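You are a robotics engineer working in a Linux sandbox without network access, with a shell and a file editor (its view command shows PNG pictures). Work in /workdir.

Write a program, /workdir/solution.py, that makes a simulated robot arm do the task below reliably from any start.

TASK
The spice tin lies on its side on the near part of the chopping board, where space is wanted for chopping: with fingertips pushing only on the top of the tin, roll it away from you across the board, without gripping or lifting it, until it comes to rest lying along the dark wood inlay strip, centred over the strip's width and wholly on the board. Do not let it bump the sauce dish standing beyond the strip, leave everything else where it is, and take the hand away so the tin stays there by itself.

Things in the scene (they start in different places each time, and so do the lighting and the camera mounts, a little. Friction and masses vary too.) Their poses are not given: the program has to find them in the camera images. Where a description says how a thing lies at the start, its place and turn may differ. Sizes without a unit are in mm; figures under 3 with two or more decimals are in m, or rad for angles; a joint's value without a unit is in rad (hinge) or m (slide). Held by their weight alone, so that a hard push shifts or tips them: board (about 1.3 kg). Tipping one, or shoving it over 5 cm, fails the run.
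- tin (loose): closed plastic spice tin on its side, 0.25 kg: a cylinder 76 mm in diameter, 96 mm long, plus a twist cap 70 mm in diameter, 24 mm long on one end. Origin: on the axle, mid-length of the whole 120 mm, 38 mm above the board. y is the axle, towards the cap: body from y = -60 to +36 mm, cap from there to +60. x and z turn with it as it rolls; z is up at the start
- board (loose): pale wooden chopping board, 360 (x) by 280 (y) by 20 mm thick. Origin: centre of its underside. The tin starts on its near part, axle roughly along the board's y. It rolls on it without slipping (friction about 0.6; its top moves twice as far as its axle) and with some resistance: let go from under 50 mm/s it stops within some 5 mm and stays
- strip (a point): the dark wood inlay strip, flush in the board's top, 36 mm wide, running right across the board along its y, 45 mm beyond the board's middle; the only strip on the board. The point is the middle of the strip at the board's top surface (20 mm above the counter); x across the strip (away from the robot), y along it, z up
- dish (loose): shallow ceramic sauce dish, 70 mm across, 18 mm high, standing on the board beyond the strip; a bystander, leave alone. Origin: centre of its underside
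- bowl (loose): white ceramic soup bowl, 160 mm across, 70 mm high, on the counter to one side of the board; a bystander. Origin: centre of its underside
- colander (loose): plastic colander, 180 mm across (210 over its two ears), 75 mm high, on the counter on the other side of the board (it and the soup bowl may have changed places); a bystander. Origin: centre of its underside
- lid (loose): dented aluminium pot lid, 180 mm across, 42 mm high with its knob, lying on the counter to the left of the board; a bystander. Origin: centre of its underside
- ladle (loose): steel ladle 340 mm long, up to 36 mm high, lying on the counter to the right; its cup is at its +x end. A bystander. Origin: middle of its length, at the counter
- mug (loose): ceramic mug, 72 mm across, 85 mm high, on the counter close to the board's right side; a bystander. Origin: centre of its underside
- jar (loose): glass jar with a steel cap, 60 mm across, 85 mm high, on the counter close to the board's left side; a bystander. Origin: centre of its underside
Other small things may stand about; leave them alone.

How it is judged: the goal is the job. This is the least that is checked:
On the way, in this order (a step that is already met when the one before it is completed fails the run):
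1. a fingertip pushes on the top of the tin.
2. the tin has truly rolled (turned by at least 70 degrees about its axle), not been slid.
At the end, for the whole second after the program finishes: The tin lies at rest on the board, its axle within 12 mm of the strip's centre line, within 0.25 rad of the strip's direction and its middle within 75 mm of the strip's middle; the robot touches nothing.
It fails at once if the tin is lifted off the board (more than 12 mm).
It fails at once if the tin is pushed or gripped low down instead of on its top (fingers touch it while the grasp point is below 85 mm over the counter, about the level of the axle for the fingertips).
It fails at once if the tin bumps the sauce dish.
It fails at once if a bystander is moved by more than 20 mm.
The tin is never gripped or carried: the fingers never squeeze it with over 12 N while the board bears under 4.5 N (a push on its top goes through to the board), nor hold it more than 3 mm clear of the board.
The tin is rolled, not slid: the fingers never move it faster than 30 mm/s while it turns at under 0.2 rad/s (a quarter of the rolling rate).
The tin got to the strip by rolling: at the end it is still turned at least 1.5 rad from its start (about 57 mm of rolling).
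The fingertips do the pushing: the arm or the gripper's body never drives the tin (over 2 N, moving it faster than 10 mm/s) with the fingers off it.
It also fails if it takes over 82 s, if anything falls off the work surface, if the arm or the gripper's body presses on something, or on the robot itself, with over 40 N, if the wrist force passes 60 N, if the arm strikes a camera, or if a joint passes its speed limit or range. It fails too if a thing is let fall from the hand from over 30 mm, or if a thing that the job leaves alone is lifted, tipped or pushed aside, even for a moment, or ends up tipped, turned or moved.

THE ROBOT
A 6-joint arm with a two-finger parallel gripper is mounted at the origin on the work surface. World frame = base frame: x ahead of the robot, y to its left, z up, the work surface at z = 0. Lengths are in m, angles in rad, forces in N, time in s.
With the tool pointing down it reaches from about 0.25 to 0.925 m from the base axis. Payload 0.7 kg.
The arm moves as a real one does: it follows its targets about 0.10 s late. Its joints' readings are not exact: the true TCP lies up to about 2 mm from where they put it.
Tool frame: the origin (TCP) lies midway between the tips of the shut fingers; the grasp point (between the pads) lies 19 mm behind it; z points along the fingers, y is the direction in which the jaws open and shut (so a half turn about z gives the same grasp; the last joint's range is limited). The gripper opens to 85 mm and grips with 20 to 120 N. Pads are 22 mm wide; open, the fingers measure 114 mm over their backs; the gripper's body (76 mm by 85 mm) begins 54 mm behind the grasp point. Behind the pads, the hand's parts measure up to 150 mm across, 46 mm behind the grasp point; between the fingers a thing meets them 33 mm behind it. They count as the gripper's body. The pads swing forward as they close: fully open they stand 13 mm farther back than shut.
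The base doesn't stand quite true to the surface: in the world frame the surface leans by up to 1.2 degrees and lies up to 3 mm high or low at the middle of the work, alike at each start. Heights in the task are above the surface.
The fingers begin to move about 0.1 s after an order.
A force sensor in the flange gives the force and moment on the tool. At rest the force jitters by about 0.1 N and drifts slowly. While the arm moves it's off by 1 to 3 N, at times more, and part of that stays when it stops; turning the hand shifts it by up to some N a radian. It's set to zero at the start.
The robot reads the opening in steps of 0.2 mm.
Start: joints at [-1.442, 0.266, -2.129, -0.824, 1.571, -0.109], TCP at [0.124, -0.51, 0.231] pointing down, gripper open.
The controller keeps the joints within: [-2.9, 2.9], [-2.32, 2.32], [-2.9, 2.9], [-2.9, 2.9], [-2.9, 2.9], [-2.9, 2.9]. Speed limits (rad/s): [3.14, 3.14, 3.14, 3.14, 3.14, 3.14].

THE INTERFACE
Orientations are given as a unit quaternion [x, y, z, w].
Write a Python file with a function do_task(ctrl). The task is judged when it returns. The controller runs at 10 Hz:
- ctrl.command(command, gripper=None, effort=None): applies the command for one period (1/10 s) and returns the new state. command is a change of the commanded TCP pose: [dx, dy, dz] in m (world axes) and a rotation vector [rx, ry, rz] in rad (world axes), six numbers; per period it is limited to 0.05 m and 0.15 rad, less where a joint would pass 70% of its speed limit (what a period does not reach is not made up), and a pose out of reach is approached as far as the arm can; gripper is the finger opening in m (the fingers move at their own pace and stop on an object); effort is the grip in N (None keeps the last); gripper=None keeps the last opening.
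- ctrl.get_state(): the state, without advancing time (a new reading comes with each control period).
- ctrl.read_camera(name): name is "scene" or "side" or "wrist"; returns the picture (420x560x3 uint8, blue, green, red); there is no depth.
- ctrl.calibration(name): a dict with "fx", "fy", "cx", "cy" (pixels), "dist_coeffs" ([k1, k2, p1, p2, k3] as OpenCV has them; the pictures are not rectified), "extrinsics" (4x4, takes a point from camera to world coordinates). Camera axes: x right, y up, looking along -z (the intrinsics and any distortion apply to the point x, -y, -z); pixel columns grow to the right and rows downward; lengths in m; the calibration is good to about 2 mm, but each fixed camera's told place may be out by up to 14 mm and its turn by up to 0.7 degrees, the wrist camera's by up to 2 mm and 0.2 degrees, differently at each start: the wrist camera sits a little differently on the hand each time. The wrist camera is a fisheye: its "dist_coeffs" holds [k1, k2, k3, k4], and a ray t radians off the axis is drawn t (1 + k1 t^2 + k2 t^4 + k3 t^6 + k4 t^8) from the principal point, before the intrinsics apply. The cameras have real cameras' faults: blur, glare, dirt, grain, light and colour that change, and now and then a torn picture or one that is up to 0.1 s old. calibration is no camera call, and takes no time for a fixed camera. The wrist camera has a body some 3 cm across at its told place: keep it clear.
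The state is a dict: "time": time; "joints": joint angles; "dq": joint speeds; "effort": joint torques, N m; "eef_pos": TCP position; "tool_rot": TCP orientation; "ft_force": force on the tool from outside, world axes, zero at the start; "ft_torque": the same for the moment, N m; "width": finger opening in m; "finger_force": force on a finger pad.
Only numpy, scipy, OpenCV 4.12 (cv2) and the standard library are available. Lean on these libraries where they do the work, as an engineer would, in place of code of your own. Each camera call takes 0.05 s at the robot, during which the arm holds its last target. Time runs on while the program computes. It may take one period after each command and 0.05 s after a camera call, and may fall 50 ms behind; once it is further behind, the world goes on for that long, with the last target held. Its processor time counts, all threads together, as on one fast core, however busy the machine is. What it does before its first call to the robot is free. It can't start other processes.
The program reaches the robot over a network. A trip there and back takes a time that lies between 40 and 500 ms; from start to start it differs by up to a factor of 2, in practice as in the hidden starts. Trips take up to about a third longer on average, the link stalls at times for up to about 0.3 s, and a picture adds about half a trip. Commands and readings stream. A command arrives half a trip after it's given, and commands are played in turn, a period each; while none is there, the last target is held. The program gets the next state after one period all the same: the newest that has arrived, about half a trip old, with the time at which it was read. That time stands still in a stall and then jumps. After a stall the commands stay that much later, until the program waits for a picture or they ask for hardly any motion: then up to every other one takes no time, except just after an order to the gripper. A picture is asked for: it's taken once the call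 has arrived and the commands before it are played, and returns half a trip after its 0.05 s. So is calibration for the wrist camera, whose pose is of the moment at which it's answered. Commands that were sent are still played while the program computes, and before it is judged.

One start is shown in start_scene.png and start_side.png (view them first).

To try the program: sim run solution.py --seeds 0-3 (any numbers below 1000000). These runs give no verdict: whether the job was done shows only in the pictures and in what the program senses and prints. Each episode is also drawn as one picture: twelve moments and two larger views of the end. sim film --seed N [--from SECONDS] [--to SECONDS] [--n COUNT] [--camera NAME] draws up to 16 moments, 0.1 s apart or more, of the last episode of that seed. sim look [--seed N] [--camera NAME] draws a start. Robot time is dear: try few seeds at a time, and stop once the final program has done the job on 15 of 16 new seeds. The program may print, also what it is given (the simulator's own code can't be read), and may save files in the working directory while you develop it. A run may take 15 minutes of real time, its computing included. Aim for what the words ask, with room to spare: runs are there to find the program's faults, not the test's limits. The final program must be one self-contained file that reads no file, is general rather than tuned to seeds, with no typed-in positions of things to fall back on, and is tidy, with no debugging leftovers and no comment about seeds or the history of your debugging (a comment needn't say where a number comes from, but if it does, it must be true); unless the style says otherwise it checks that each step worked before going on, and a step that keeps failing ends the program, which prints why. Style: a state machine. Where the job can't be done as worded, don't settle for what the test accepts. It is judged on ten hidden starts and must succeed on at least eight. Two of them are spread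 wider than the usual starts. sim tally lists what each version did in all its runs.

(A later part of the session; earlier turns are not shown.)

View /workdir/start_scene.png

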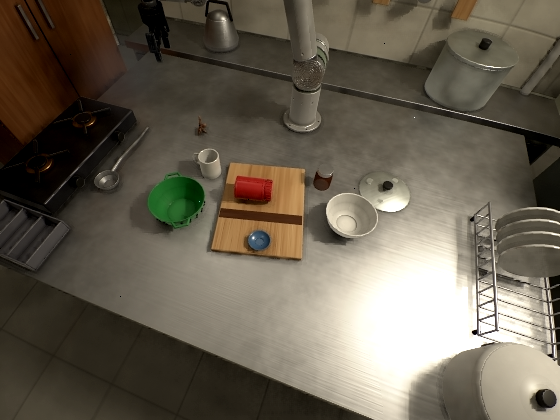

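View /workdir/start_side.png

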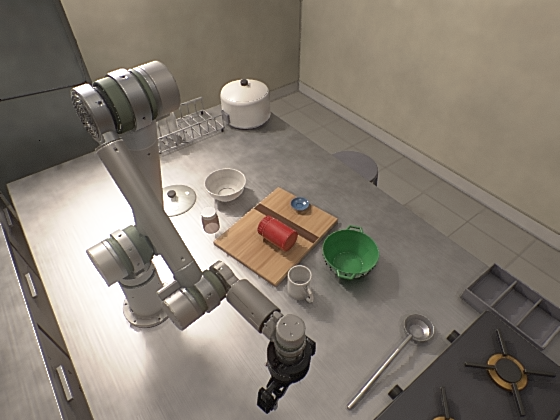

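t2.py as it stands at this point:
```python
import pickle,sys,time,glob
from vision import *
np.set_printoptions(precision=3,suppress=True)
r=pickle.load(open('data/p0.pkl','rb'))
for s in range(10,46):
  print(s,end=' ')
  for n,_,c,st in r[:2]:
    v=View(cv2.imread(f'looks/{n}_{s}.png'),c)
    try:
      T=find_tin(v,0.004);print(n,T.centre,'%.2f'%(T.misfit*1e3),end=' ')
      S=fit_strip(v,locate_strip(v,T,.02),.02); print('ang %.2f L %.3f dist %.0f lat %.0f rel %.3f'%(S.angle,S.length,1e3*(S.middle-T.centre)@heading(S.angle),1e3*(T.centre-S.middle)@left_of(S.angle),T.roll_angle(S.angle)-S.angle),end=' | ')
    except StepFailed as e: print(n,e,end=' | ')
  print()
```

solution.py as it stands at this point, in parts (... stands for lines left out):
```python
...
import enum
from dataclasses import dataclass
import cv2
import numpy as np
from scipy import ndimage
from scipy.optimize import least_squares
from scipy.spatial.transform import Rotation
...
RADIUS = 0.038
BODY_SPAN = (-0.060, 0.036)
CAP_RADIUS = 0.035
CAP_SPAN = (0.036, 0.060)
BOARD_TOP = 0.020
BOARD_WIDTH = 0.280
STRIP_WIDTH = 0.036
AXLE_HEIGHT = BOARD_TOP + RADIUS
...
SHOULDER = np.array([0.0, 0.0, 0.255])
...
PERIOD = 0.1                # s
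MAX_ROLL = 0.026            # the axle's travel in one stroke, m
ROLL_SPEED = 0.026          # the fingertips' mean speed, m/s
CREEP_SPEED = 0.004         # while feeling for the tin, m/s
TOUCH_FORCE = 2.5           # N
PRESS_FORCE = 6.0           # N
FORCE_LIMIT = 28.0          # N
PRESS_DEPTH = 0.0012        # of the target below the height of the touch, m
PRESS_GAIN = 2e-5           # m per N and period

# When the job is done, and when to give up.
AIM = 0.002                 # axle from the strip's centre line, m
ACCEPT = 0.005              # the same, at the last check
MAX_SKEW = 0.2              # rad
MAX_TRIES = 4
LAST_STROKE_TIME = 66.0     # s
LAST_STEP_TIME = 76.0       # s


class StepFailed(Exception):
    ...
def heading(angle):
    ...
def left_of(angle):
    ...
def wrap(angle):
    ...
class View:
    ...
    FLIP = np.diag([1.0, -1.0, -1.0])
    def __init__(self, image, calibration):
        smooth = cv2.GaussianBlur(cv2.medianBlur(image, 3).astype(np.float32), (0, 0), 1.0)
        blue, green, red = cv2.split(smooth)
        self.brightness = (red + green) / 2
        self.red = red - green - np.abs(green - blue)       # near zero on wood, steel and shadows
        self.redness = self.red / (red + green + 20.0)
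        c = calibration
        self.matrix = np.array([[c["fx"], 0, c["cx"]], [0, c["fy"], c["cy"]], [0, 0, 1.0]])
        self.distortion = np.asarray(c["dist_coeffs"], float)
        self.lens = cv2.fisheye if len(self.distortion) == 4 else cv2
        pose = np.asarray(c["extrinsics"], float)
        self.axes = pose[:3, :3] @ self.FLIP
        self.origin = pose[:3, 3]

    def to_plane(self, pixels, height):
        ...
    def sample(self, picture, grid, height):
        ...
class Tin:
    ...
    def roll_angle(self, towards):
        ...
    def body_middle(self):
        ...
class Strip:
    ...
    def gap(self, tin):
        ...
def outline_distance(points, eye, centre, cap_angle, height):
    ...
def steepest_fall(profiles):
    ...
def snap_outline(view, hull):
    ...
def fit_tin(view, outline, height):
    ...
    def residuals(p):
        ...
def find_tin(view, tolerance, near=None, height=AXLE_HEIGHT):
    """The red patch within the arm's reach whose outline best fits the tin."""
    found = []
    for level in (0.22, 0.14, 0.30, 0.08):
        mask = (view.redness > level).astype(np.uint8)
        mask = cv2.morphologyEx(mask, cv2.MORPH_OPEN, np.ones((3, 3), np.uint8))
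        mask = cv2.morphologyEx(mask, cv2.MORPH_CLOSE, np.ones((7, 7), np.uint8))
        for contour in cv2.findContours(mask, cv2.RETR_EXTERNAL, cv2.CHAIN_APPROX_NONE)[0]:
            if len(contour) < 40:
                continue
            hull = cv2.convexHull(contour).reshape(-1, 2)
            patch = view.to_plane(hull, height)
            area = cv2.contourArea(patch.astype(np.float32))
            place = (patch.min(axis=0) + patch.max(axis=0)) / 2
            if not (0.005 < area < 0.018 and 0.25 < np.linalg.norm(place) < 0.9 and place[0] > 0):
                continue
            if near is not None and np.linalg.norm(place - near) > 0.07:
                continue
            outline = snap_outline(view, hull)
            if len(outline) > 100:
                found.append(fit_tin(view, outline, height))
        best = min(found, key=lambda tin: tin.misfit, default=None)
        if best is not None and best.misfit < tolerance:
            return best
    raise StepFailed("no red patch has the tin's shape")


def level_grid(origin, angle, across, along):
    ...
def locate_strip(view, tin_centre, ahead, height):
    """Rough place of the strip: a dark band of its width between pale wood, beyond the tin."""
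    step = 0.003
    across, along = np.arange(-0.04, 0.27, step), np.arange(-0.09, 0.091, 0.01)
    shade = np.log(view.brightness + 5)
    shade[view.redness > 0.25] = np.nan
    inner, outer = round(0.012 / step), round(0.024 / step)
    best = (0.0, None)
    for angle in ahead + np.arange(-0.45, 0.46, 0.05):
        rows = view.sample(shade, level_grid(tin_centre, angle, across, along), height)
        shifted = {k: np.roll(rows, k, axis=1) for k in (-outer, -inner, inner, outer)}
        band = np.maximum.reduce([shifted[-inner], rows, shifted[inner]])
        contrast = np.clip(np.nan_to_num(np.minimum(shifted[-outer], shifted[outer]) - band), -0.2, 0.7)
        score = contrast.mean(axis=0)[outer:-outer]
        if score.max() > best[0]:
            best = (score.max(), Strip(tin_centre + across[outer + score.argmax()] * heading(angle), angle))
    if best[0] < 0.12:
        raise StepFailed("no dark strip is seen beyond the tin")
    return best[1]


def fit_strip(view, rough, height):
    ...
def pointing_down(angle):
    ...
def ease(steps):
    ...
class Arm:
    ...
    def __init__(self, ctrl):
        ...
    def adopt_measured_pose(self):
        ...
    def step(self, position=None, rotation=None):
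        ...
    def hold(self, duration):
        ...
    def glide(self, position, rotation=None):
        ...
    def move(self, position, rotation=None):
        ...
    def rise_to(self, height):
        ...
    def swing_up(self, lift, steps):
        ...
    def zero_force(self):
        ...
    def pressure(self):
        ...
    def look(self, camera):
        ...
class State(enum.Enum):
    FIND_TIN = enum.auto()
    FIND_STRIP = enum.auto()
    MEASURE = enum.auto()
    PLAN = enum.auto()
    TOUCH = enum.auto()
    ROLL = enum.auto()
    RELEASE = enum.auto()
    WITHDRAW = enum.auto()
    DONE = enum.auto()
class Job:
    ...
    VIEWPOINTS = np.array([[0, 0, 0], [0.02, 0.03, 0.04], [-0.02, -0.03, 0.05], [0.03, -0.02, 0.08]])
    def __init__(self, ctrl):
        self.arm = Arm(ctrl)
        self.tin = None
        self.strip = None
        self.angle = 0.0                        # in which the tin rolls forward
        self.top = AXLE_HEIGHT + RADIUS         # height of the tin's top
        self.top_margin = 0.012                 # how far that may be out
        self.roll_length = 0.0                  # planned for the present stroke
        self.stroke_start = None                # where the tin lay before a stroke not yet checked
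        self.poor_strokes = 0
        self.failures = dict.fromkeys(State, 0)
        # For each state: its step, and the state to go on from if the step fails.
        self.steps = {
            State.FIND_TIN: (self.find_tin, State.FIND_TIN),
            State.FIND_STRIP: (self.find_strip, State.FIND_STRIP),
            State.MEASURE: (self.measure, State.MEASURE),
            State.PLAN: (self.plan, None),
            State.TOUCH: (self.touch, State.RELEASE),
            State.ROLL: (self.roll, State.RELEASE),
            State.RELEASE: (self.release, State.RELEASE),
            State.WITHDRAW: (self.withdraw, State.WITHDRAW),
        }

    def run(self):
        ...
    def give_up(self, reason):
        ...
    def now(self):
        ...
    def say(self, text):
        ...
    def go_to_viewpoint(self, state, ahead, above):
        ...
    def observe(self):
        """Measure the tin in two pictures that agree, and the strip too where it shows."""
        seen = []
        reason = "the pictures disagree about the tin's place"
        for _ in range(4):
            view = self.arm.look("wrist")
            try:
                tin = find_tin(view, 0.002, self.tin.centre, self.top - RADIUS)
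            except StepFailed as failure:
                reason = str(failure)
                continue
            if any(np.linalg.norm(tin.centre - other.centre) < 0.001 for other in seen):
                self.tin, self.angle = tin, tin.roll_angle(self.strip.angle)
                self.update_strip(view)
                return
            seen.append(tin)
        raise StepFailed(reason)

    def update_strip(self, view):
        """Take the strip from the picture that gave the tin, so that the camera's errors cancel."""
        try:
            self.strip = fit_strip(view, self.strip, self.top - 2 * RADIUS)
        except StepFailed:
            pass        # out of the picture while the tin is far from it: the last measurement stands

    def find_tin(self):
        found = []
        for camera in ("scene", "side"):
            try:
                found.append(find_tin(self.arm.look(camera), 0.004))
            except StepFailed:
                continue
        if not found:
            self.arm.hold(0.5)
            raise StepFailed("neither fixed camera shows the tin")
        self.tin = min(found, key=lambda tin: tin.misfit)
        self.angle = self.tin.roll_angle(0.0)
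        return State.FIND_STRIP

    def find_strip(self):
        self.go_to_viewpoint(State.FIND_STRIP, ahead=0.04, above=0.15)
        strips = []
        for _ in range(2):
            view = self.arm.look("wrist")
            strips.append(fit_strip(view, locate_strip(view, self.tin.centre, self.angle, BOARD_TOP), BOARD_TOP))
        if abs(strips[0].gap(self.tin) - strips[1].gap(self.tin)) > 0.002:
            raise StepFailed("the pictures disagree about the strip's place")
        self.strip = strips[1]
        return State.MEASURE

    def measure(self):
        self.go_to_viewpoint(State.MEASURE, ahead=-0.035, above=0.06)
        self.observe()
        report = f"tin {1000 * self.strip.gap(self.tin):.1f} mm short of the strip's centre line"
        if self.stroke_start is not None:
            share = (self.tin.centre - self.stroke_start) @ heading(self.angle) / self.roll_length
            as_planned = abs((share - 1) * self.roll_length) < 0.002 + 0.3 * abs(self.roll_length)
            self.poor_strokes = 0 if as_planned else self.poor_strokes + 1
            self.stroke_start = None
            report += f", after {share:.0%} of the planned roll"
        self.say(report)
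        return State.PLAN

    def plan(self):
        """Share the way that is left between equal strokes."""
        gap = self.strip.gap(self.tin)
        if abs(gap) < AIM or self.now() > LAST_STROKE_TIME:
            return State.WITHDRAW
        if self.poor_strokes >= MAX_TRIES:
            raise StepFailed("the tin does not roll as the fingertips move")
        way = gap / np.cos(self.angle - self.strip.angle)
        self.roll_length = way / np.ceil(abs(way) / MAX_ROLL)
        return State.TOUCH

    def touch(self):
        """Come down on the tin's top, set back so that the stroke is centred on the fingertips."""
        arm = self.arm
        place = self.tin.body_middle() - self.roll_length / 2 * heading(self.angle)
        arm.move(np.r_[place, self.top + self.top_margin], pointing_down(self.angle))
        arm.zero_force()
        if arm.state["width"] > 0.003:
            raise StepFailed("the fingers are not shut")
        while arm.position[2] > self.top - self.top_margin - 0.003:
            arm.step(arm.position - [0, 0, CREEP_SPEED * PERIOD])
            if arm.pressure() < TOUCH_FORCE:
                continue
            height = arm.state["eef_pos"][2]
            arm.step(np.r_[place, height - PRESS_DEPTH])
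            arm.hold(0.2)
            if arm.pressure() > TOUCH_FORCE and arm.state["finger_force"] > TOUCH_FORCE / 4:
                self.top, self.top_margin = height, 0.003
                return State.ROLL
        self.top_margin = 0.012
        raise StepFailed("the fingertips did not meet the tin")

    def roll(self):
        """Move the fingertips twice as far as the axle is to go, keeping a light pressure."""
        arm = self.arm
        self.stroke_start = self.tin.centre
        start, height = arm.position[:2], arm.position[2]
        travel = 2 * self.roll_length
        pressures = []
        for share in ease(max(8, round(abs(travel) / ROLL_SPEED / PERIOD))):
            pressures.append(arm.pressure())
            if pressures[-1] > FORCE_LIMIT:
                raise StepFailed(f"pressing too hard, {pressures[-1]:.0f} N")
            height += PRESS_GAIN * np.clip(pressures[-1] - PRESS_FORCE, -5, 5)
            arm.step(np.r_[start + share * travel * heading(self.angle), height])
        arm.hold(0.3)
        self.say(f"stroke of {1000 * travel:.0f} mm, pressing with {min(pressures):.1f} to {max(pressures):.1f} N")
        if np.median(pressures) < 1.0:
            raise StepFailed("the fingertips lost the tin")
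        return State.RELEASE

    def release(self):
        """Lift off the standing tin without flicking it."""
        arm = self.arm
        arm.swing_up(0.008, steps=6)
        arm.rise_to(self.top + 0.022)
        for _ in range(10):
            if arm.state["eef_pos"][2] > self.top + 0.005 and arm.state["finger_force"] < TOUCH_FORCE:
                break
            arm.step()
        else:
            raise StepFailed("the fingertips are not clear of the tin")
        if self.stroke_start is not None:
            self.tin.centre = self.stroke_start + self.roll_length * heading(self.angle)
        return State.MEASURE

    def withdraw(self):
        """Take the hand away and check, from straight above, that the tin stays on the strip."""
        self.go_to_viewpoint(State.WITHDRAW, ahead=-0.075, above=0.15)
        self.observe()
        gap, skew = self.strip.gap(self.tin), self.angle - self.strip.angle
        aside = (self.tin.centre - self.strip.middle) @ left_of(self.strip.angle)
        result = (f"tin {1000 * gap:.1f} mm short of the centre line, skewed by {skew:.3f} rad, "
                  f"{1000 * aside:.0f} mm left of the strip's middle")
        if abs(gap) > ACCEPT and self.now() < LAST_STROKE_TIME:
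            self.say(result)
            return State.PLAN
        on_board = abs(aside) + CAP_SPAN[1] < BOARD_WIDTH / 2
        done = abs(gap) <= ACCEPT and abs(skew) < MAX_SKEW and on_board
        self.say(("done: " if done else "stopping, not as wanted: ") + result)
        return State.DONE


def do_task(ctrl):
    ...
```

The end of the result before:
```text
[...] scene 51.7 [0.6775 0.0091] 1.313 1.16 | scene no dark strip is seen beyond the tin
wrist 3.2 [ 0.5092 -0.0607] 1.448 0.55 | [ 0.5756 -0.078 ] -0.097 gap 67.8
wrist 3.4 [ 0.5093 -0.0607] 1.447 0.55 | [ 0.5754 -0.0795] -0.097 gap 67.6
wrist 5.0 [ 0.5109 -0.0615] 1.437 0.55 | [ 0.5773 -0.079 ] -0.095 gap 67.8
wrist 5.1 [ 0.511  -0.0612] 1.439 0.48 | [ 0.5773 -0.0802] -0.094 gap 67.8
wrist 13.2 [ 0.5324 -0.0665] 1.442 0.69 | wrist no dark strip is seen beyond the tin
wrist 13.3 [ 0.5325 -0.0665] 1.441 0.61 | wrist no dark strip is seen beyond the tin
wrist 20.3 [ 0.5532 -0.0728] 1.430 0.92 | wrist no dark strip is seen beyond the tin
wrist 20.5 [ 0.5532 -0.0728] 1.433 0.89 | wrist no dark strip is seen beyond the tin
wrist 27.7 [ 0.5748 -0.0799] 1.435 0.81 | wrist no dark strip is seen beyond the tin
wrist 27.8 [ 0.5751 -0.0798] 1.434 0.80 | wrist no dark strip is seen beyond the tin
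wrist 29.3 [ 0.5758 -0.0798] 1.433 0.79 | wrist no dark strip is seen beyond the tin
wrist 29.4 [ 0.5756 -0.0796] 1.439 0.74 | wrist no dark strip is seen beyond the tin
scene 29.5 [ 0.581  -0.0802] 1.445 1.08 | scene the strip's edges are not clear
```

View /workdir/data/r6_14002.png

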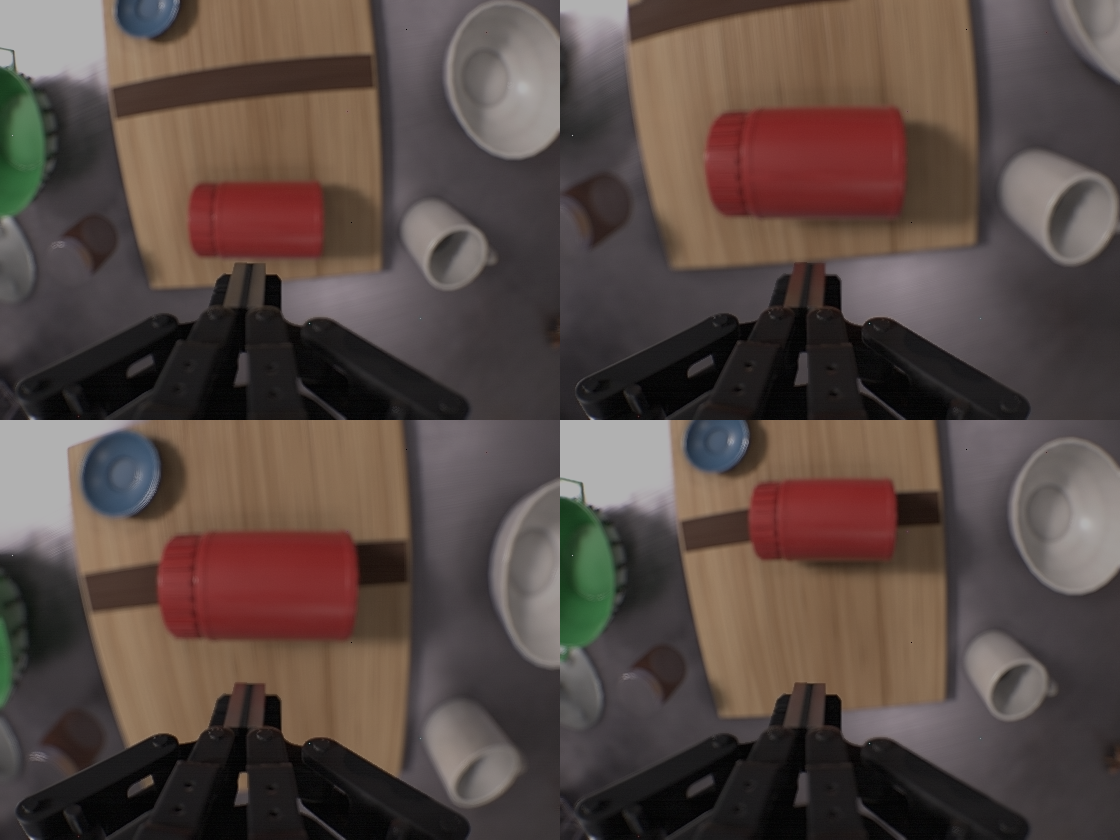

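```bash
cd /workdir; python3 - <<'E'
s=open('solution.py').read()
def rep(a,b):
    global s
    assert a in s,a
    s=s.replace(a,b)
rep("arm.swing_up(0.008, steps=6)\n        arm.rise_to(self.top + 0.022)","arm.swing_up(0.013, steps=8)\n        arm.rise_to(self.top + 0.022)")
rep("np.arange(-0.09, 0.091, 0.01)","np.arange(-0.13, 0.131, 0.01)")
rep("if best[0] < 0.12:","if best[0] < 0.08:")
rep("PRESS_GAIN =","SLACK = 0.0015              # of a stroke's travel that the arm's give takes up, m\nFIRST_MARGIN = 0.014        # how far the tin's top may be from its nominal height, m\nPRESS_GAIN =")
rep("self.top_margin = 0.012                 #","self.top_margin = FIRST_MARGIN          #")
rep("self.top_margin = 0.012\n","self.top_margin = FIRST_MARGIN\n")
rep("travel = 2 * self.roll_length\n","travel = 2 * self.roll_length + np.copysign(SLACK, self.roll_length)\n")
rep("if abs(gap) < AIM or","if -ACCEPT < gap < AIM or")
rep("# axle from the strip's centre line, m","# stop when the axle is less than this short of the centre line, m")
rep("# the same, at the last check","# either side of the centre line, at the last check, m")
rep('''        """Measure the tin in two pictures that agree, and the strip too where it shows."""''','''        """Measure the tin in two pictures that agree; returns the later picture."""''')
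a=s.index("                self.update_strip(view)\n"); b=s.index("    def find_tin(self)")
s=s[:a]+'''                return view
            seen.append(tin)
        raise StepFailed(reason)

    def update_strip(self, view):
        """Take the strip from the picture that gave the tin, so that the camera's errors cancel.

        Where the strip is hidden or out of the picture, the last measurement stands.
        """
        try:
            self.strip = fit_strip(view, self.strip, self.top - 2 * RADIUS)
        except StepFailed:
            return False
        return True

'''+s[b:]
rep('''above=0.06)
        self.observe()''','''above=0.06)
        self.update_strip(self.observe())''')
rep('''above=0.15)
        self.observe()
''','''above=0.15)
        if not self.update_strip(self.observe()):
            raise StepFailed("the strip does not show beside the tin")
''')
open('solution.py','w').write(s)
E
cat solution.py wrap.txt > dev.py; cat >> dev.py <<'E'

_plan=Job.plan
def plan(self):
    r=_plan(self)
    g=self.strip.gap(self.tin)
    if r is State.TOUCH and g>0 and not getattr(self,'over',0):
        w=g+0.008; self.roll_length=w/np.ceil(w/MAX_ROLL)
    if g<0: self.over=1
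    return r
Job.plan=plan
E
sim run dev.py --seeds 30-31
```

```text
seed 30: ran (47.41 s, 0.11 s of it while the program computed)
  peaks (forces smoothed over 0.04 s; joint_speed as a share of its limit): {'wrist_N': 15.18, 'joint_speed': 0.36}
  printed:
      5.3 s  tin 80.2 mm short of the strip's centre line
     12.5 s  stroke of 46 mm, pressing with 6.6 to 9.9 N
     15.2 s  tin 58.3 mm short of the strip's centre line, after 100% of the planned roll
     20.0 s  stroke of 46 mm, pressing with 5.0 to 7.3 N
     22.8 s  tin 36.1 mm short of the strip's centre line, after 101% of the planned roll
     27.7 s  stroke of 46 mm, pressing with 5.2 to 8.5 N
     30.4 s  tin 14.4 mm short of the strip's centre line, after 98% of the planned roll
     35.2 s  stroke of 46 mm, pressing with 5.0 to 7.3 N
     37.9 s  tin -7.6 mm short of the strip's centre line, after 99% of the planned roll
     41.7 s  stroke of -17 mm, pressing with 5.8 to 14.7 N
     44.2 s  tin 0.7 mm short of the strip's centre line, after 109% of the planned roll
     46.0 s  done: tin 0.7 mm short of the centre line, skewed by -0.082 rad, 21 mm left of the strip's middle
    data/r10_16975.pkl
seed 31: ran (46.54 s, 0.23 s of it while the program computed)
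  peaks (forces smoothed over 0.04 s; joint_speed as a share of its limit): {'wrist_N': 15.17, 'joint_speed': 0.23}
  printed:
      5.1 s  tin 88.3 mm short of the strip's centre line
     10.9 s  stroke of 50 mm, pressing with 5.1 to 12.4 N
     13.8 s  tin 64.0 mm short of the strip's centre line, after 106% of the planned roll
     18.7 s  stroke of 49 mm, pressing with 4.3 to 10.5 N
     21.4 s  tin 41.1 mm short of the strip's centre line, after 96% of the planned roll
     26.4 s  stroke of 51 mm, pressing with 4.3 to 10.2 N
     29.2 s  tin 17.9 mm short of the strip's centre line, after 95% of the planned roll
     34.4 s  stroke of 53 mm, pressing with 4.1 to 10.0 N
     37.0 s  tin -6.5 mm short of the strip's centre line, after 95% of the planned roll
     40.8 s  stroke of -14 mm, pressing with 4.4 to 15.6 N
     43.4 s  tin 1.3 mm short of the strip's centre line, after 117% of the planned roll
     45.0 s  done: tin 1.3 mm short of the centre line, skewed by -0.066 rad, -45 mm left of the strip's middle
    data/r9_16976.pkl
seed 30 drawn, picture: /workdir/pics/film_9_30.png
seed 31 drawn, picture: /workdir/pics/film_9_31.png
2 run
```

```bash
cd /workdir; cat > t4.py <<'E'
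import pickle,glob,collections
from solution import *
rng=np.random.default_rng(0)
def tear(im):
    im=im.copy();r=rng.integers(90,260);im[r:]=np.roll(im[r:],rng.integers(4,25),1);return im
yy,xx=np.mgrid[:420,:560]
def glare(im):
    return im+110*np.exp(-((xx-rng.uniform(150,400))**2+(yy-rng.uniform(50,250))**2)/(2*70**2))[...,None]
D=dict(dark=lambda i:i*.35+rng.normal(0,4,i.shape),bright=lambda i:i*1.7,warm=lambda i:i*[.75,.95,1.15],cold=lambda i:i*[1.25,1,.85],blur=lambda i:cv2.GaussianBlur(i,(0,0),3),noise=lambda i:i+rng.normal(0,14,i.shape),tear=tear,glare=glare)
res=collections.defaultdict(list)
for f in glob.glob('data/r*.pkl'):
  w=[r for r in pickle.load(open(f,'rb'))[0] if r[0]=='wrist']
  v=View(*w[0][1:3]);T0=find_tin(View(*w[2][1:3]),.002);S0=fit_strip(v,locate_strip(v,T0.centre,T0.roll_angle(0),.02),.02)
  for k,d in D.items():
    deg=lambda r:View(np.clip(d(r[1].astype(np.float32)),0,255).astype(np.uint8),r[2])
    try: v=deg(w[0]);S=fit_strip(v,locate_strip(v,T0.centre+rng.normal(0,.012,2),T0.roll_angle(0),.02),.02);res[k,'survey'].append(abs(S.gap(T0)-S0.gap(T0)))
    except StepFailed: res[k,'survey'].append(np.nan)
    for r in (w[2],w[-3],w[-1]):
      T=find_tin(View(*r[1:3]),.003)
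      try: res[k,'tin'].append(abs(S0.gap(find_tin(deg(r),.002,T.centre))-S0.gap(T)))
      except StepFailed: res[k,'tin'].append(np.nan)
    try: res[k,'final'].append(abs(fit_strip(deg(w[-1]),S0,.02).gap(T)-S0.gap(T)))
    except StepFailed: res[k,'final'].append(np.nan)
for k,v in res.items(): print(k,'fail %d/%d'%(np.isnan(v).sum(),len(v)),'max err %.1f'%(1e3*np.nanmax(v+[0])))
E
python3 t4.py; sed -n 1,70p solution.py
```

```text
('dark', 'survey') fail 0/6 max err 0.1
('dark', 'tin') fail 1/18 max err 0.7
('dark', 'final') fail 0/6 max err 1.1
('bright', 'survey') fail 0/6 max err 0.0
('bright', 'tin') fail 0/18 max err 0.1
('bright', 'final') fail 0/6 max err 1.2
('warm', 'survey') fail 0/6 max err 0.0
('warm', 'tin') fail 0/18 max err 0.2
('warm', 'final') fail 0/6 max err 1.2
('cold', 'survey') fail 0/6 max err 0.0
('cold', 'tin') fail 0/18 max err 1.5
('cold', 'final') fail 0/6 max err 1.2
('blur', 'survey') fail 0/6 max err 0.3
('blur', 'tin') fail 0/18 max err 0.4
('blur', 'final') fail 0/6 max err 1.2
('noise', 'survey') fail 0/6 max err 0.3
('noise', 'tin') fail 5/18 max err 0.5
('noise', 'final') fail 0/6 max err 1.2
('tear', 'survey') fail 0/6 max err 1.0
('tear', 'tin') fail 3/18 max err 0.2
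('tear', 'final') fail 0/6 max err 1.3
('glare', 'survey') fail 1/6 max err 0.0
('glare', 'tin') fail 0/18 max err 0.6
('glare', 'final') fail 1/6 max err 0.4
"""Roll the spice tin onto the chopping board's inlay strip.

The fixed cameras give the tin's rough place; the wrist camera measures the tin and the strip.
The shut fingertips press lightly on the tin's top and move level, so that it rolls between them
and the board. The tips are narrow, so this takes several strokes, each followed by a new look.
"""
import enum
from dataclasses import dataclass

import cv2
import numpy as np
from scipy import ndimage
from scipy.optimize import least_squares
from scipy.spatial.transform import Rotation

cv2.setNumThreads(1)

# Sizes of the things (m).
RADIUS = 0.038
BODY_SPAN = (-0.060, 0.036)
CAP_RADIUS = 0.035
CAP_SPAN = (0.036, 0.060)
BOARD_TOP = 0.020
BOARD_WIDTH = 0.280
STRIP_WIDTH = 0.036
AXLE_HEIGHT = BOARD_TOP + RADIUS

# The arm's shoulder joint, on the base axis (m).
SHOULDER = np.array([0.0, 0.0, 0.255])

# The strokes.
PERIOD = 0.1                # s
MAX_ROLL = 0.026            # the axle's travel in one stroke, m
ROLL_SPEED = 0.026          # the fingertips' mean speed, m/s
CREEP_SPEED = 0.004         # while feeling for the tin, m/s
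TOUCH_FORCE = 2.5           # N
PRESS_FORCE = 6.0           # N
FORCE_LIMIT = 28.0          # N
PRESS_DEPTH = 0.0012        # of the target below the height of the touch, m
SLACK = 0.0015              # of a stroke's travel that the arm's give takes up, m
FIRST_MARGIN = 0.014        # how far the tin's top may be from its nominal height, m
PRESS_GAIN = 2e-5           # m per N and period

# When the job is done, and when to give up.
AIM = 0.002                 # stop when the axle is less than this short of the centre line, m
ACCEPT = 0.005              # either side of the centre line, at the last check, m
MAX_SKEW = 0.2              # rad
MAX_TRIES = 4
LAST_STROKE_TIME = 66.0     # s
LAST_STEP_TIME = 76.0       # s


class StepFailed(Exception):
    """A step did not give the result it should; the message says why."""


def heading(angle):
    return np.array([np.cos(angle), np.sin(angle)])


def left_of(angle):
    return np.array([-np.sin(angle), np.cos(angle)])


def wrap(angle):
    return (angle + np.pi) % (2 * np.pi) - np.pi


# ---------------------------------------------------------------- seeing
```

```bash
cd /workdir; python3 - <<'E'
s=open('solution.py').read()
s=s.replace("self.redness = self.red / (red + green + 20.0)","self.redness = cv2.GaussianBlur(self.red / (red + green + 20.0), (0, 0), 1.2)")
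s=s.replace("(0.22, 0.14, 0.30, 0.08)","(0.22, 0.14, 0.30, 0.18, 0.26, 0.08)")
l="FIRST_MARGIN = 0.014        # how far the tin's top may be from its nominal height, m\n"
g="PRESS_GAIN = 2e-5           # m per N and period\n"
s=s.replace(g,"").replace("SLACK =",g+"SLACK =")
open('solution.py','w').write(s)
E
python3 t4.py | grep tin; sed -i 's/locate_strip(v,T,/locate_strip(v,T.centre,T.roll_angle(0),/' t2.py; python3 t2.py | grep -c "no red"; python3 t2.py | grep "no red"; sim run solution.py --seeds 100-103
```

```text
('dark', 'tin') fail 1/18 max err 0.8
('bright', 'tin') fail 0/18 max err 0.2
('warm', 'tin') fail 0/18 max err 0.3
('cold', 'tin') fail 0/18 max err 1.6
('blur', 'tin') fail 0/18 max err 0.3
('noise', 'tin') fail 3/18 max err 0.7
('tear', 'tin') fail 3/18 max err 0.2
('glare', 'tin') fail 0/18 max err 0.6
0
seed 100: ran (33.87 s, 0.12 s of it while the program computed)
  peaks (forces smoothed over 0.04 s; joint_speed as a share of its limit): {'wrist_N': 10.82, 'joint_speed': 0.35}
  printed:
      5.6 s  tin 67.7 mm short of the strip's centre line
     12.9 s  stroke of 47 mm, pressing with 7.0 to 10.5 N
     15.7 s  tin 45.1 mm short of the strip's centre line, after 100% of the planned roll
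     20.5 s  stroke of 47 mm, pressing with 4.4 to 7.4 N
     23.2 s  tin 22.8 mm short of the strip's centre line, after 98% of the planned roll
     28.2 s  stroke of 47 mm, pressing with 4.5 to 8.4 N
     30.9 s  tin -0.9 mm short of the strip's centre line, after 104% of the planned roll
     32.5 s  done: tin -1.0 mm short of the centre line, skewed by 0.084 rad, 14 mm left of the strip's middle
seed 101: ran (47.92 s, 0.27 s of it while the program computed)
  peaks (forces smoothed over 0.04 s; joint_speed as a share of its limit): {'wrist_N': 11.85, 'joint_speed': 0.29}
  printed:
      5.5 s  tin 115.1 mm short of the strip's centre line
     12.2 s  stroke of 48 mm, pressing with 6.7 to 10.3 N
     14.8 s  tin 91.5 mm short of the strip's centre line, after 103% of the planned roll
     19.6 s  stroke of 47 mm, pressing with 5.8 to 8.0 N
     22.2 s  tin 69.4 mm short of the strip's centre line, after 101% of the planned roll
     27.1 s  stroke of 48 mm, pressing with 6.2 to 8.3 N
     29.9 s  tin 46.1 mm short of the strip's centre line, after 100% of the planned roll
     34.7 s  stroke of 48 mm, pressing with 4.5 to 10.4 N
     37.3 s  tin 24.3 mm short of the strip's centre line, after 95% of the planned roll
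     42.4 s  stroke of 50 mm, pressing with 6.3 to 8.7 N
     45.0 s  tin 0.1 mm short of the strip's centre line, after 99% of the planned roll
     46.6 s  done: tin 0.4 mm short of the centre line, skewed by -0.024 rad, 12 mm left of the strip's middle
seed 102: ran (40.13 s, 0.27 s of it while the program computed)
  peaks (forces smoothed over 0.04 s; joint_speed as a share of its limit): {'wrist_N': 10.65, 'joint_speed': 0.33}
  printed:
      5.5 s  tin 87.2 mm short of the strip's centre line
     12.3 s  stroke of 45 mm, pressing with 5.7 to 9.6 N
     14.9 s  tin 65.5 mm short of the strip's centre line, after 102% of the planned roll
     19.6 s  stroke of 45 mm, pressing with 4.4 to 10.4 N
     22.2 s  tin 45.3 mm short of the strip's centre line, after 93% of the planned roll
     27.0 s  stroke of 47 mm, pressing with 5.1 to 8.1 N
     29.6 s  tin 22.9 mm short of the strip's centre line, after 100% of the planned roll
     34.5 s  stroke of 47 mm, pressing with 5.5 to 7.3 N
     37.2 s  tin -0.3 mm short of the strip's centre line, after 102% of the planned roll
     38.8 s  done: tin -0.2 mm short of the centre line, skewed by 0.014 rad, 3 mm left of the strip's middle
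seed 103: ran (32.63 s, 0.2 s of it while the program computed)
  peaks (forces smoothed over 0.04 s; joint_speed as a share of its limit): {'wrist_N': 9.84, 'joint_speed': 0.26}
  printed:
      5.3 s  tin 76.6 mm short of the strip's centre line
     11.7 s  stroke of 53 mm, pressing with 6.0 to 10.2 N
     14.4 s  tin 49.1 mm short of the strip's centre line, after 106% of the planned roll
     19.3 s  stroke of 51 mm, pressing with 4.5 to 7.9 N
     22.1 s  tin 24.2 mm short of the strip's centre line, after 101% of the planned roll
     27.1 s  stroke of 50 mm, pressing with 4.0 to 9.7 N
     29.7 s  tin 1.0 mm short of the strip's centre line, after 97% of the planned roll
     31.3 s  done: tin 1.0 mm short of the centre line, skewed by 0.029 rad, -23 mm left of the strip's middle
seed 100 drawn, picture: /workdir/pics/film_13_100.png
seed 101 drawn, picture: /workdir/pics/film_13_101.png
seed 102 drawn, picture: /workdir/pics/film_13_102.png
seed 103 drawn, picture: /workdir/pics/film_13_103.png
4 run
Traceback (most recent call last):
  File "/workdir/t2.py", line 11, in <module>
    S=fit_strip(v,locate_strip(v,T.centre,T.roll_angle(0),.02),.02); print('ang %.2f L %.3f dist %.0f lat %.0f rel %.3f'%(S.angle,S.length,1e3*(S.middle-T.centre)@heading(S.angle),1e3*(T.centre-S.middle)@left_of(S.angle),T.roll_angle(S.angle)-S.angle),end=' | ')
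                  ~~~~~~~~~~~~^^^^^^^^^^^^^^^^^^^^^^^^^^^^^^^^
TypeError: locate_strip() takes 3 positional arguments but 4 were given
Traceback (most recent call last):
  File "/workdir/t2.py", line 11, in <module>
    S=fit_strip(v,locate_strip(v,T.centre,T.roll_angle(0),.02),.02); print('ang %.2f L %.3f dist %.0f lat %.0f rel %.3f'%(S.angle,S.length,1e3*(S.middle-T.centre)@heading(S.angle),1e3*(T.centre-S.middle)@left_of(S.angle),T.roll_angle(S.angle)-S.angle),end=' | ')
                  ~~~~~~~~~~~~^^^^^^^^^^^^^^^^^^^^^^^^^^^^^^^^
TypeError: locate_strip() takes 3 positional arguments but 4 were given
```

```bash
cd /workdir; sed -i 's/from vision/from solution/; s/S.angle,S.length/S.angle,0/' t2.py; python3 t2.py > t2.out; wc -l t2.out; grep "no red" t2.out; sim run solution.py --seeds 104-115 > run.out; grep -v "stroke of\|planned roll" run.out; grep -o "after .*%" run.out | sort -k2 -n | sed -n '1p;$p'; sim tally
```

```text
36 t2.out
11 scene [0.447 0.06 ] 1.84 ang -0.44 L 0.000 dist 120 lat 30 rel -0.078 | side no red patch has the tin's shape | 
seed 104: ran (48.0 s, 0.23 s of it while the program computed)
  peaks (forces smoothed over 0.04 s; joint_speed as a share of its limit): {'wrist_N': 12.22, 'joint_speed': 0.31}
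  printed:
      5.3 s  tin 109.7 mm short of the strip's centre line
     46.7 s  done: tin -0.4 mm short of the centre line, skewed by -0.026 rad, 19 mm left of the strip's middle
seed 105: ran (47.4 s, 0.12 s of it while the program computed)
  peaks (forces smoothed over 0.04 s; joint_speed as a share of its limit): {'wrist_N': 10.56, 'joint_speed': 0.34}
  printed:
      5.2 s  tin 107.7 mm short of the strip's centre line
     46.1 s  done: tin 0.8 mm short of the centre line, skewed by 0.006 rad, -19 mm left of the strip's middle
seed 106: ran (33.31 s, 0.28 s of it while the program computed)
  peaks (forces smoothed over 0.04 s; joint_speed as a share of its limit): {'wrist_N': 9.41, 'joint_speed': 0.26}
  printed:
      5.9 s  tin 69.1 mm short of the strip's centre line
     32.0 s  done: tin 0.7 mm short of the centre line, skewed by -0.072 rad, -37 mm left of the strip's middle
seed 107: ran (42.38 s, 0.38 s of it while the program computed)
  peaks (forces smoothed over 0.04 s; joint_speed as a share of its limit): {'wrist_N': 9.44, 'joint_speed': 0.3}
  printed:
      5.5 s  tin 101.7 mm short of the strip's centre line
     41.0 s  done: tin -0.0 mm short of the centre line, skewed by 0.120 rad, -21 mm left of the strip's middle
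seed 108: ran (48.5 s, 0.28 s of it while the program computed)
  peaks (forces smoothed over 0.04 s; joint_speed as a share of its limit): {'wrist_N': 12.15, 'joint_speed': 0.28}
  printed:
      5.2 s  tin 118.8 mm short of the strip's centre line
     47.2 s  done: tin 0.9 mm short of the centre line, skewed by 0.086 rad, -35 mm left of the strip's middle
seed 109: ran (42.16 s, 0.28 s of it while the program computed)
  peaks (forces smoothed over 0.04 s; joint_speed as a share of its limit): {'wrist_N': 12.75, 'joint_speed': 0.34}
  printed:
      5.6 s  tin 93.2 mm short of the strip's centre line
     40.8 s  done: tin 1.6 mm short of the centre line, skewed by -0.004 rad, -20 mm left of the strip's middle
seed 110: ran (49.03 s, 0.16 s of it while the program computed)
  peaks (forces smoothed over 0.04 s; joint_speed as a share of its limit): {'wrist_N': 10.78, 'joint_speed': 0.33}
  printed:
      5.3 s  tin 119.0 mm short of the strip's centre line
     47.7 s  done: tin 0.7 mm short of the centre line, skewed by 0.037 rad, 33 mm left of the strip's middle
seed 111: ran (38.29 s, 0.12 s of it while the program computed)
  peaks (forces smoothed over 0.04 s; joint_speed as a share of its limit): {'wrist_N': 9.4, 'joint_speed': 0.24}
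  printed:
      5.0 s  tin 84.0 mm short of the strip's centre line
     37.0 s  done: tin 0.5 mm short of the centre line, skewed by 0.098 rad, -18 mm left of the strip's middle
seed 112: ran (54.5 s, 0.22 s of it while the program computed)
  peaks (forces smoothed over 0.04 s; joint_speed as a share of its limit): {'wrist_N': 9.34, 'joint_speed': 0.3}
  printed:
      5.2 s  tin 130.7 mm short of the strip's centre line
     53.2 s  done: tin 0.6 mm short of the centre line, skewed by -0.054 rad, -5 mm left of the strip's middle
seed 113: ran (47.0 s)
  peaks (forces smoothed over 0.04 s; joint_speed as a share of its limit): {'wrist_N': 13.12, 'joint_speed': 0.25}
  printed:
      5.0 s  tin 103.6 mm short of the strip's centre line
     45.7 s  done: tin 1.2 mm short of the centre line, skewed by -0.070 rad, 20 mm left of the strip's middle
seed 114: ran (39.7 s, 0.12 s of it while the program computed)
  peaks (forces smoothed over 0.04 s; joint_speed as a share of its limit): {'wrist_N': 11.97, 'joint_speed': 0.31}
  printed:
      5.0 s  tin 93.0 mm short of the strip's centre line
     38.4 s  done: tin 1.4 mm short of the centre line, skewed by 0.003 rad, 4 mm left of the strip's middle
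seed 115: ran (55.6 s, 0.61 s of it while the program computed)
  peaks (forces smoothed over 0.04 s; joint_speed as a share of its limit): {'wrist_N': 10.38, 'joint_speed': 0.26}
  printed:
      5.5 s  tin 136.4 mm short of the strip's centre line
     54.3 s  done: tin 1.4 mm short of the centre line, skewed by -0.027 rad, -36 mm left of the strip's middle
seed 104 drawn, picture: /workdir/pics/film_25_104.png
seed 105 drawn, picture: /workdir/pics/film_25_105.png
seed 106 drawn, picture: /workdir/pics/film_25_106.png
seed 107 drawn, picture: /workdir/pics/film_25_107.png
seed 108 drawn, picture: /workdir/pics/film_25_108.png
seed 109 drawn, picture: /workdir/pics/film_25_109.png
seed 110 drawn, picture: /workdir/pics/film_25_110.png
seed 111 drawn, picture: /workdir/pics/film_25_111.png
seed 112 drawn, picture: /workdir/pics/film_25_112.png
seed 113 drawn, picture: /workdir/pics/film_25_113.png
seed 114 drawn, picture: /workdir/pics/film_25_114.png
seed 115 drawn, picture: /workdir/pics/film_25_115.png
12 run
after 91%
after 107%
version 1, probe1.py: 2 runs, on seeds 1-2; peak wrist force 1 N, highest fall 0 mm, largest shift of a thing to be left alone 0 mm
version 2, probe2.py: 1 runs, on seeds 2; peak wrist force 18 N, highest fall 0 mm, largest shift of a thing to be left alone 0 mm
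version 3, dev.py: 2 runs, on seeds 5-6; peak wrist force 12 N, highest fall 0 mm, largest shift of a thing to be left alone 0 mm
version 4, dev.py: 2 runs, on seeds 5-6; peak wrist force 11 N, highest fall 0 mm, largest shift of a thing to be left alone 0 mm
version 5, dev.py: 2 runs, on seeds 30-31; peak wrist force 15 N, highest fall 0 mm, largest shift of a thing to be left alone 0 mm
version 6, solution.py as it stands: 16 runs, on seeds 100-115; peak wrist force 13 N, highest fall 0 mm, largest shift of a thing to be left alone 0 mm
```

```bash
cd /workdir; python3 -c "
import cv2,glob,numpy as np
t=[]
for s in range(100,116):
  im=cv2.imread(glob.glob(f'pics/film_*_{s}.png')[0])[675:1000,70:500].copy();cv2.putText(im,str(s),(5,315),0,.7,(0,255,255),2);t.append(im)
cv2.imwrite('m.png',np.vstack([np.hstack(t[i:i+4]) for i in range(0,16,4)]))"; grep -c "again" run.out; grep -n "seed\|pickle\|open(" solution.py
```

View /workdir/m.png

```text
0
```

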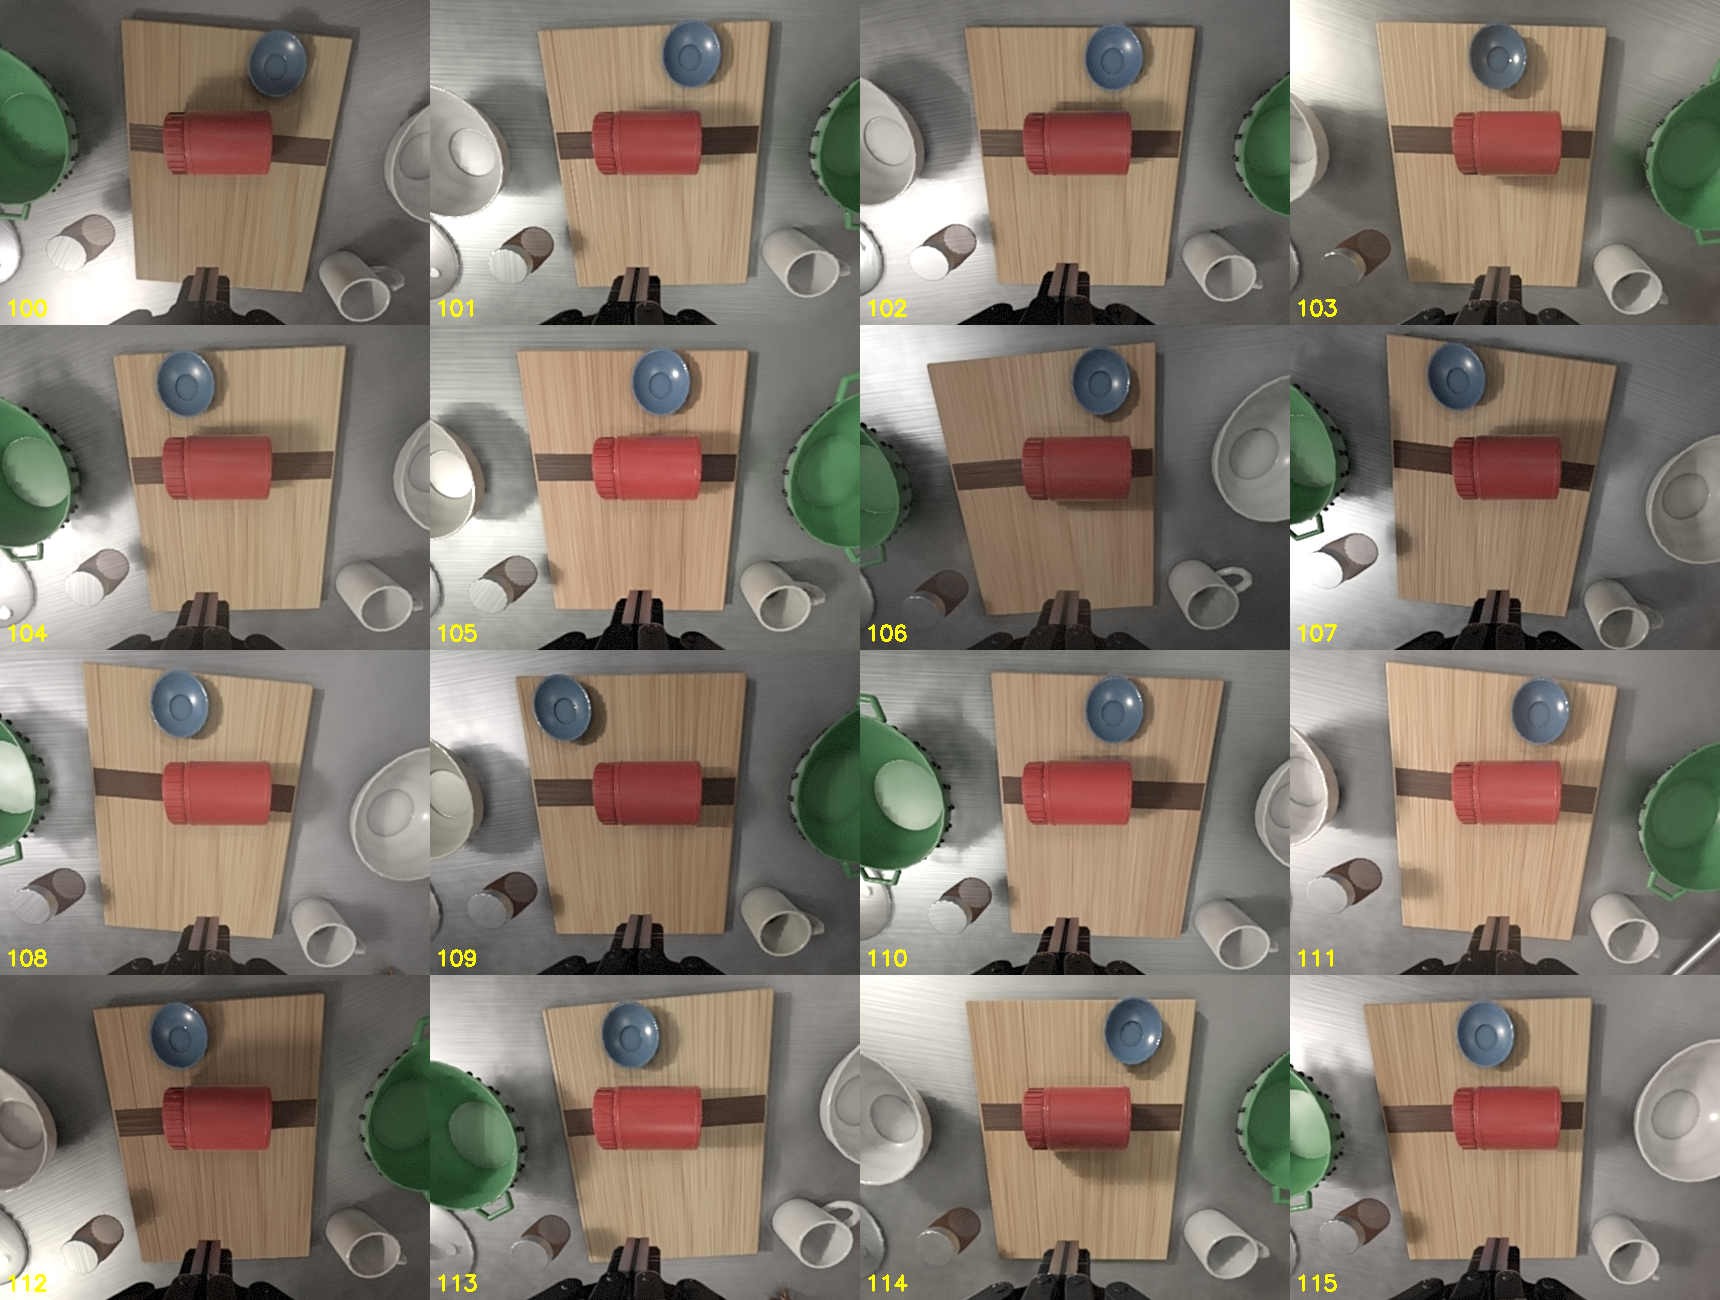

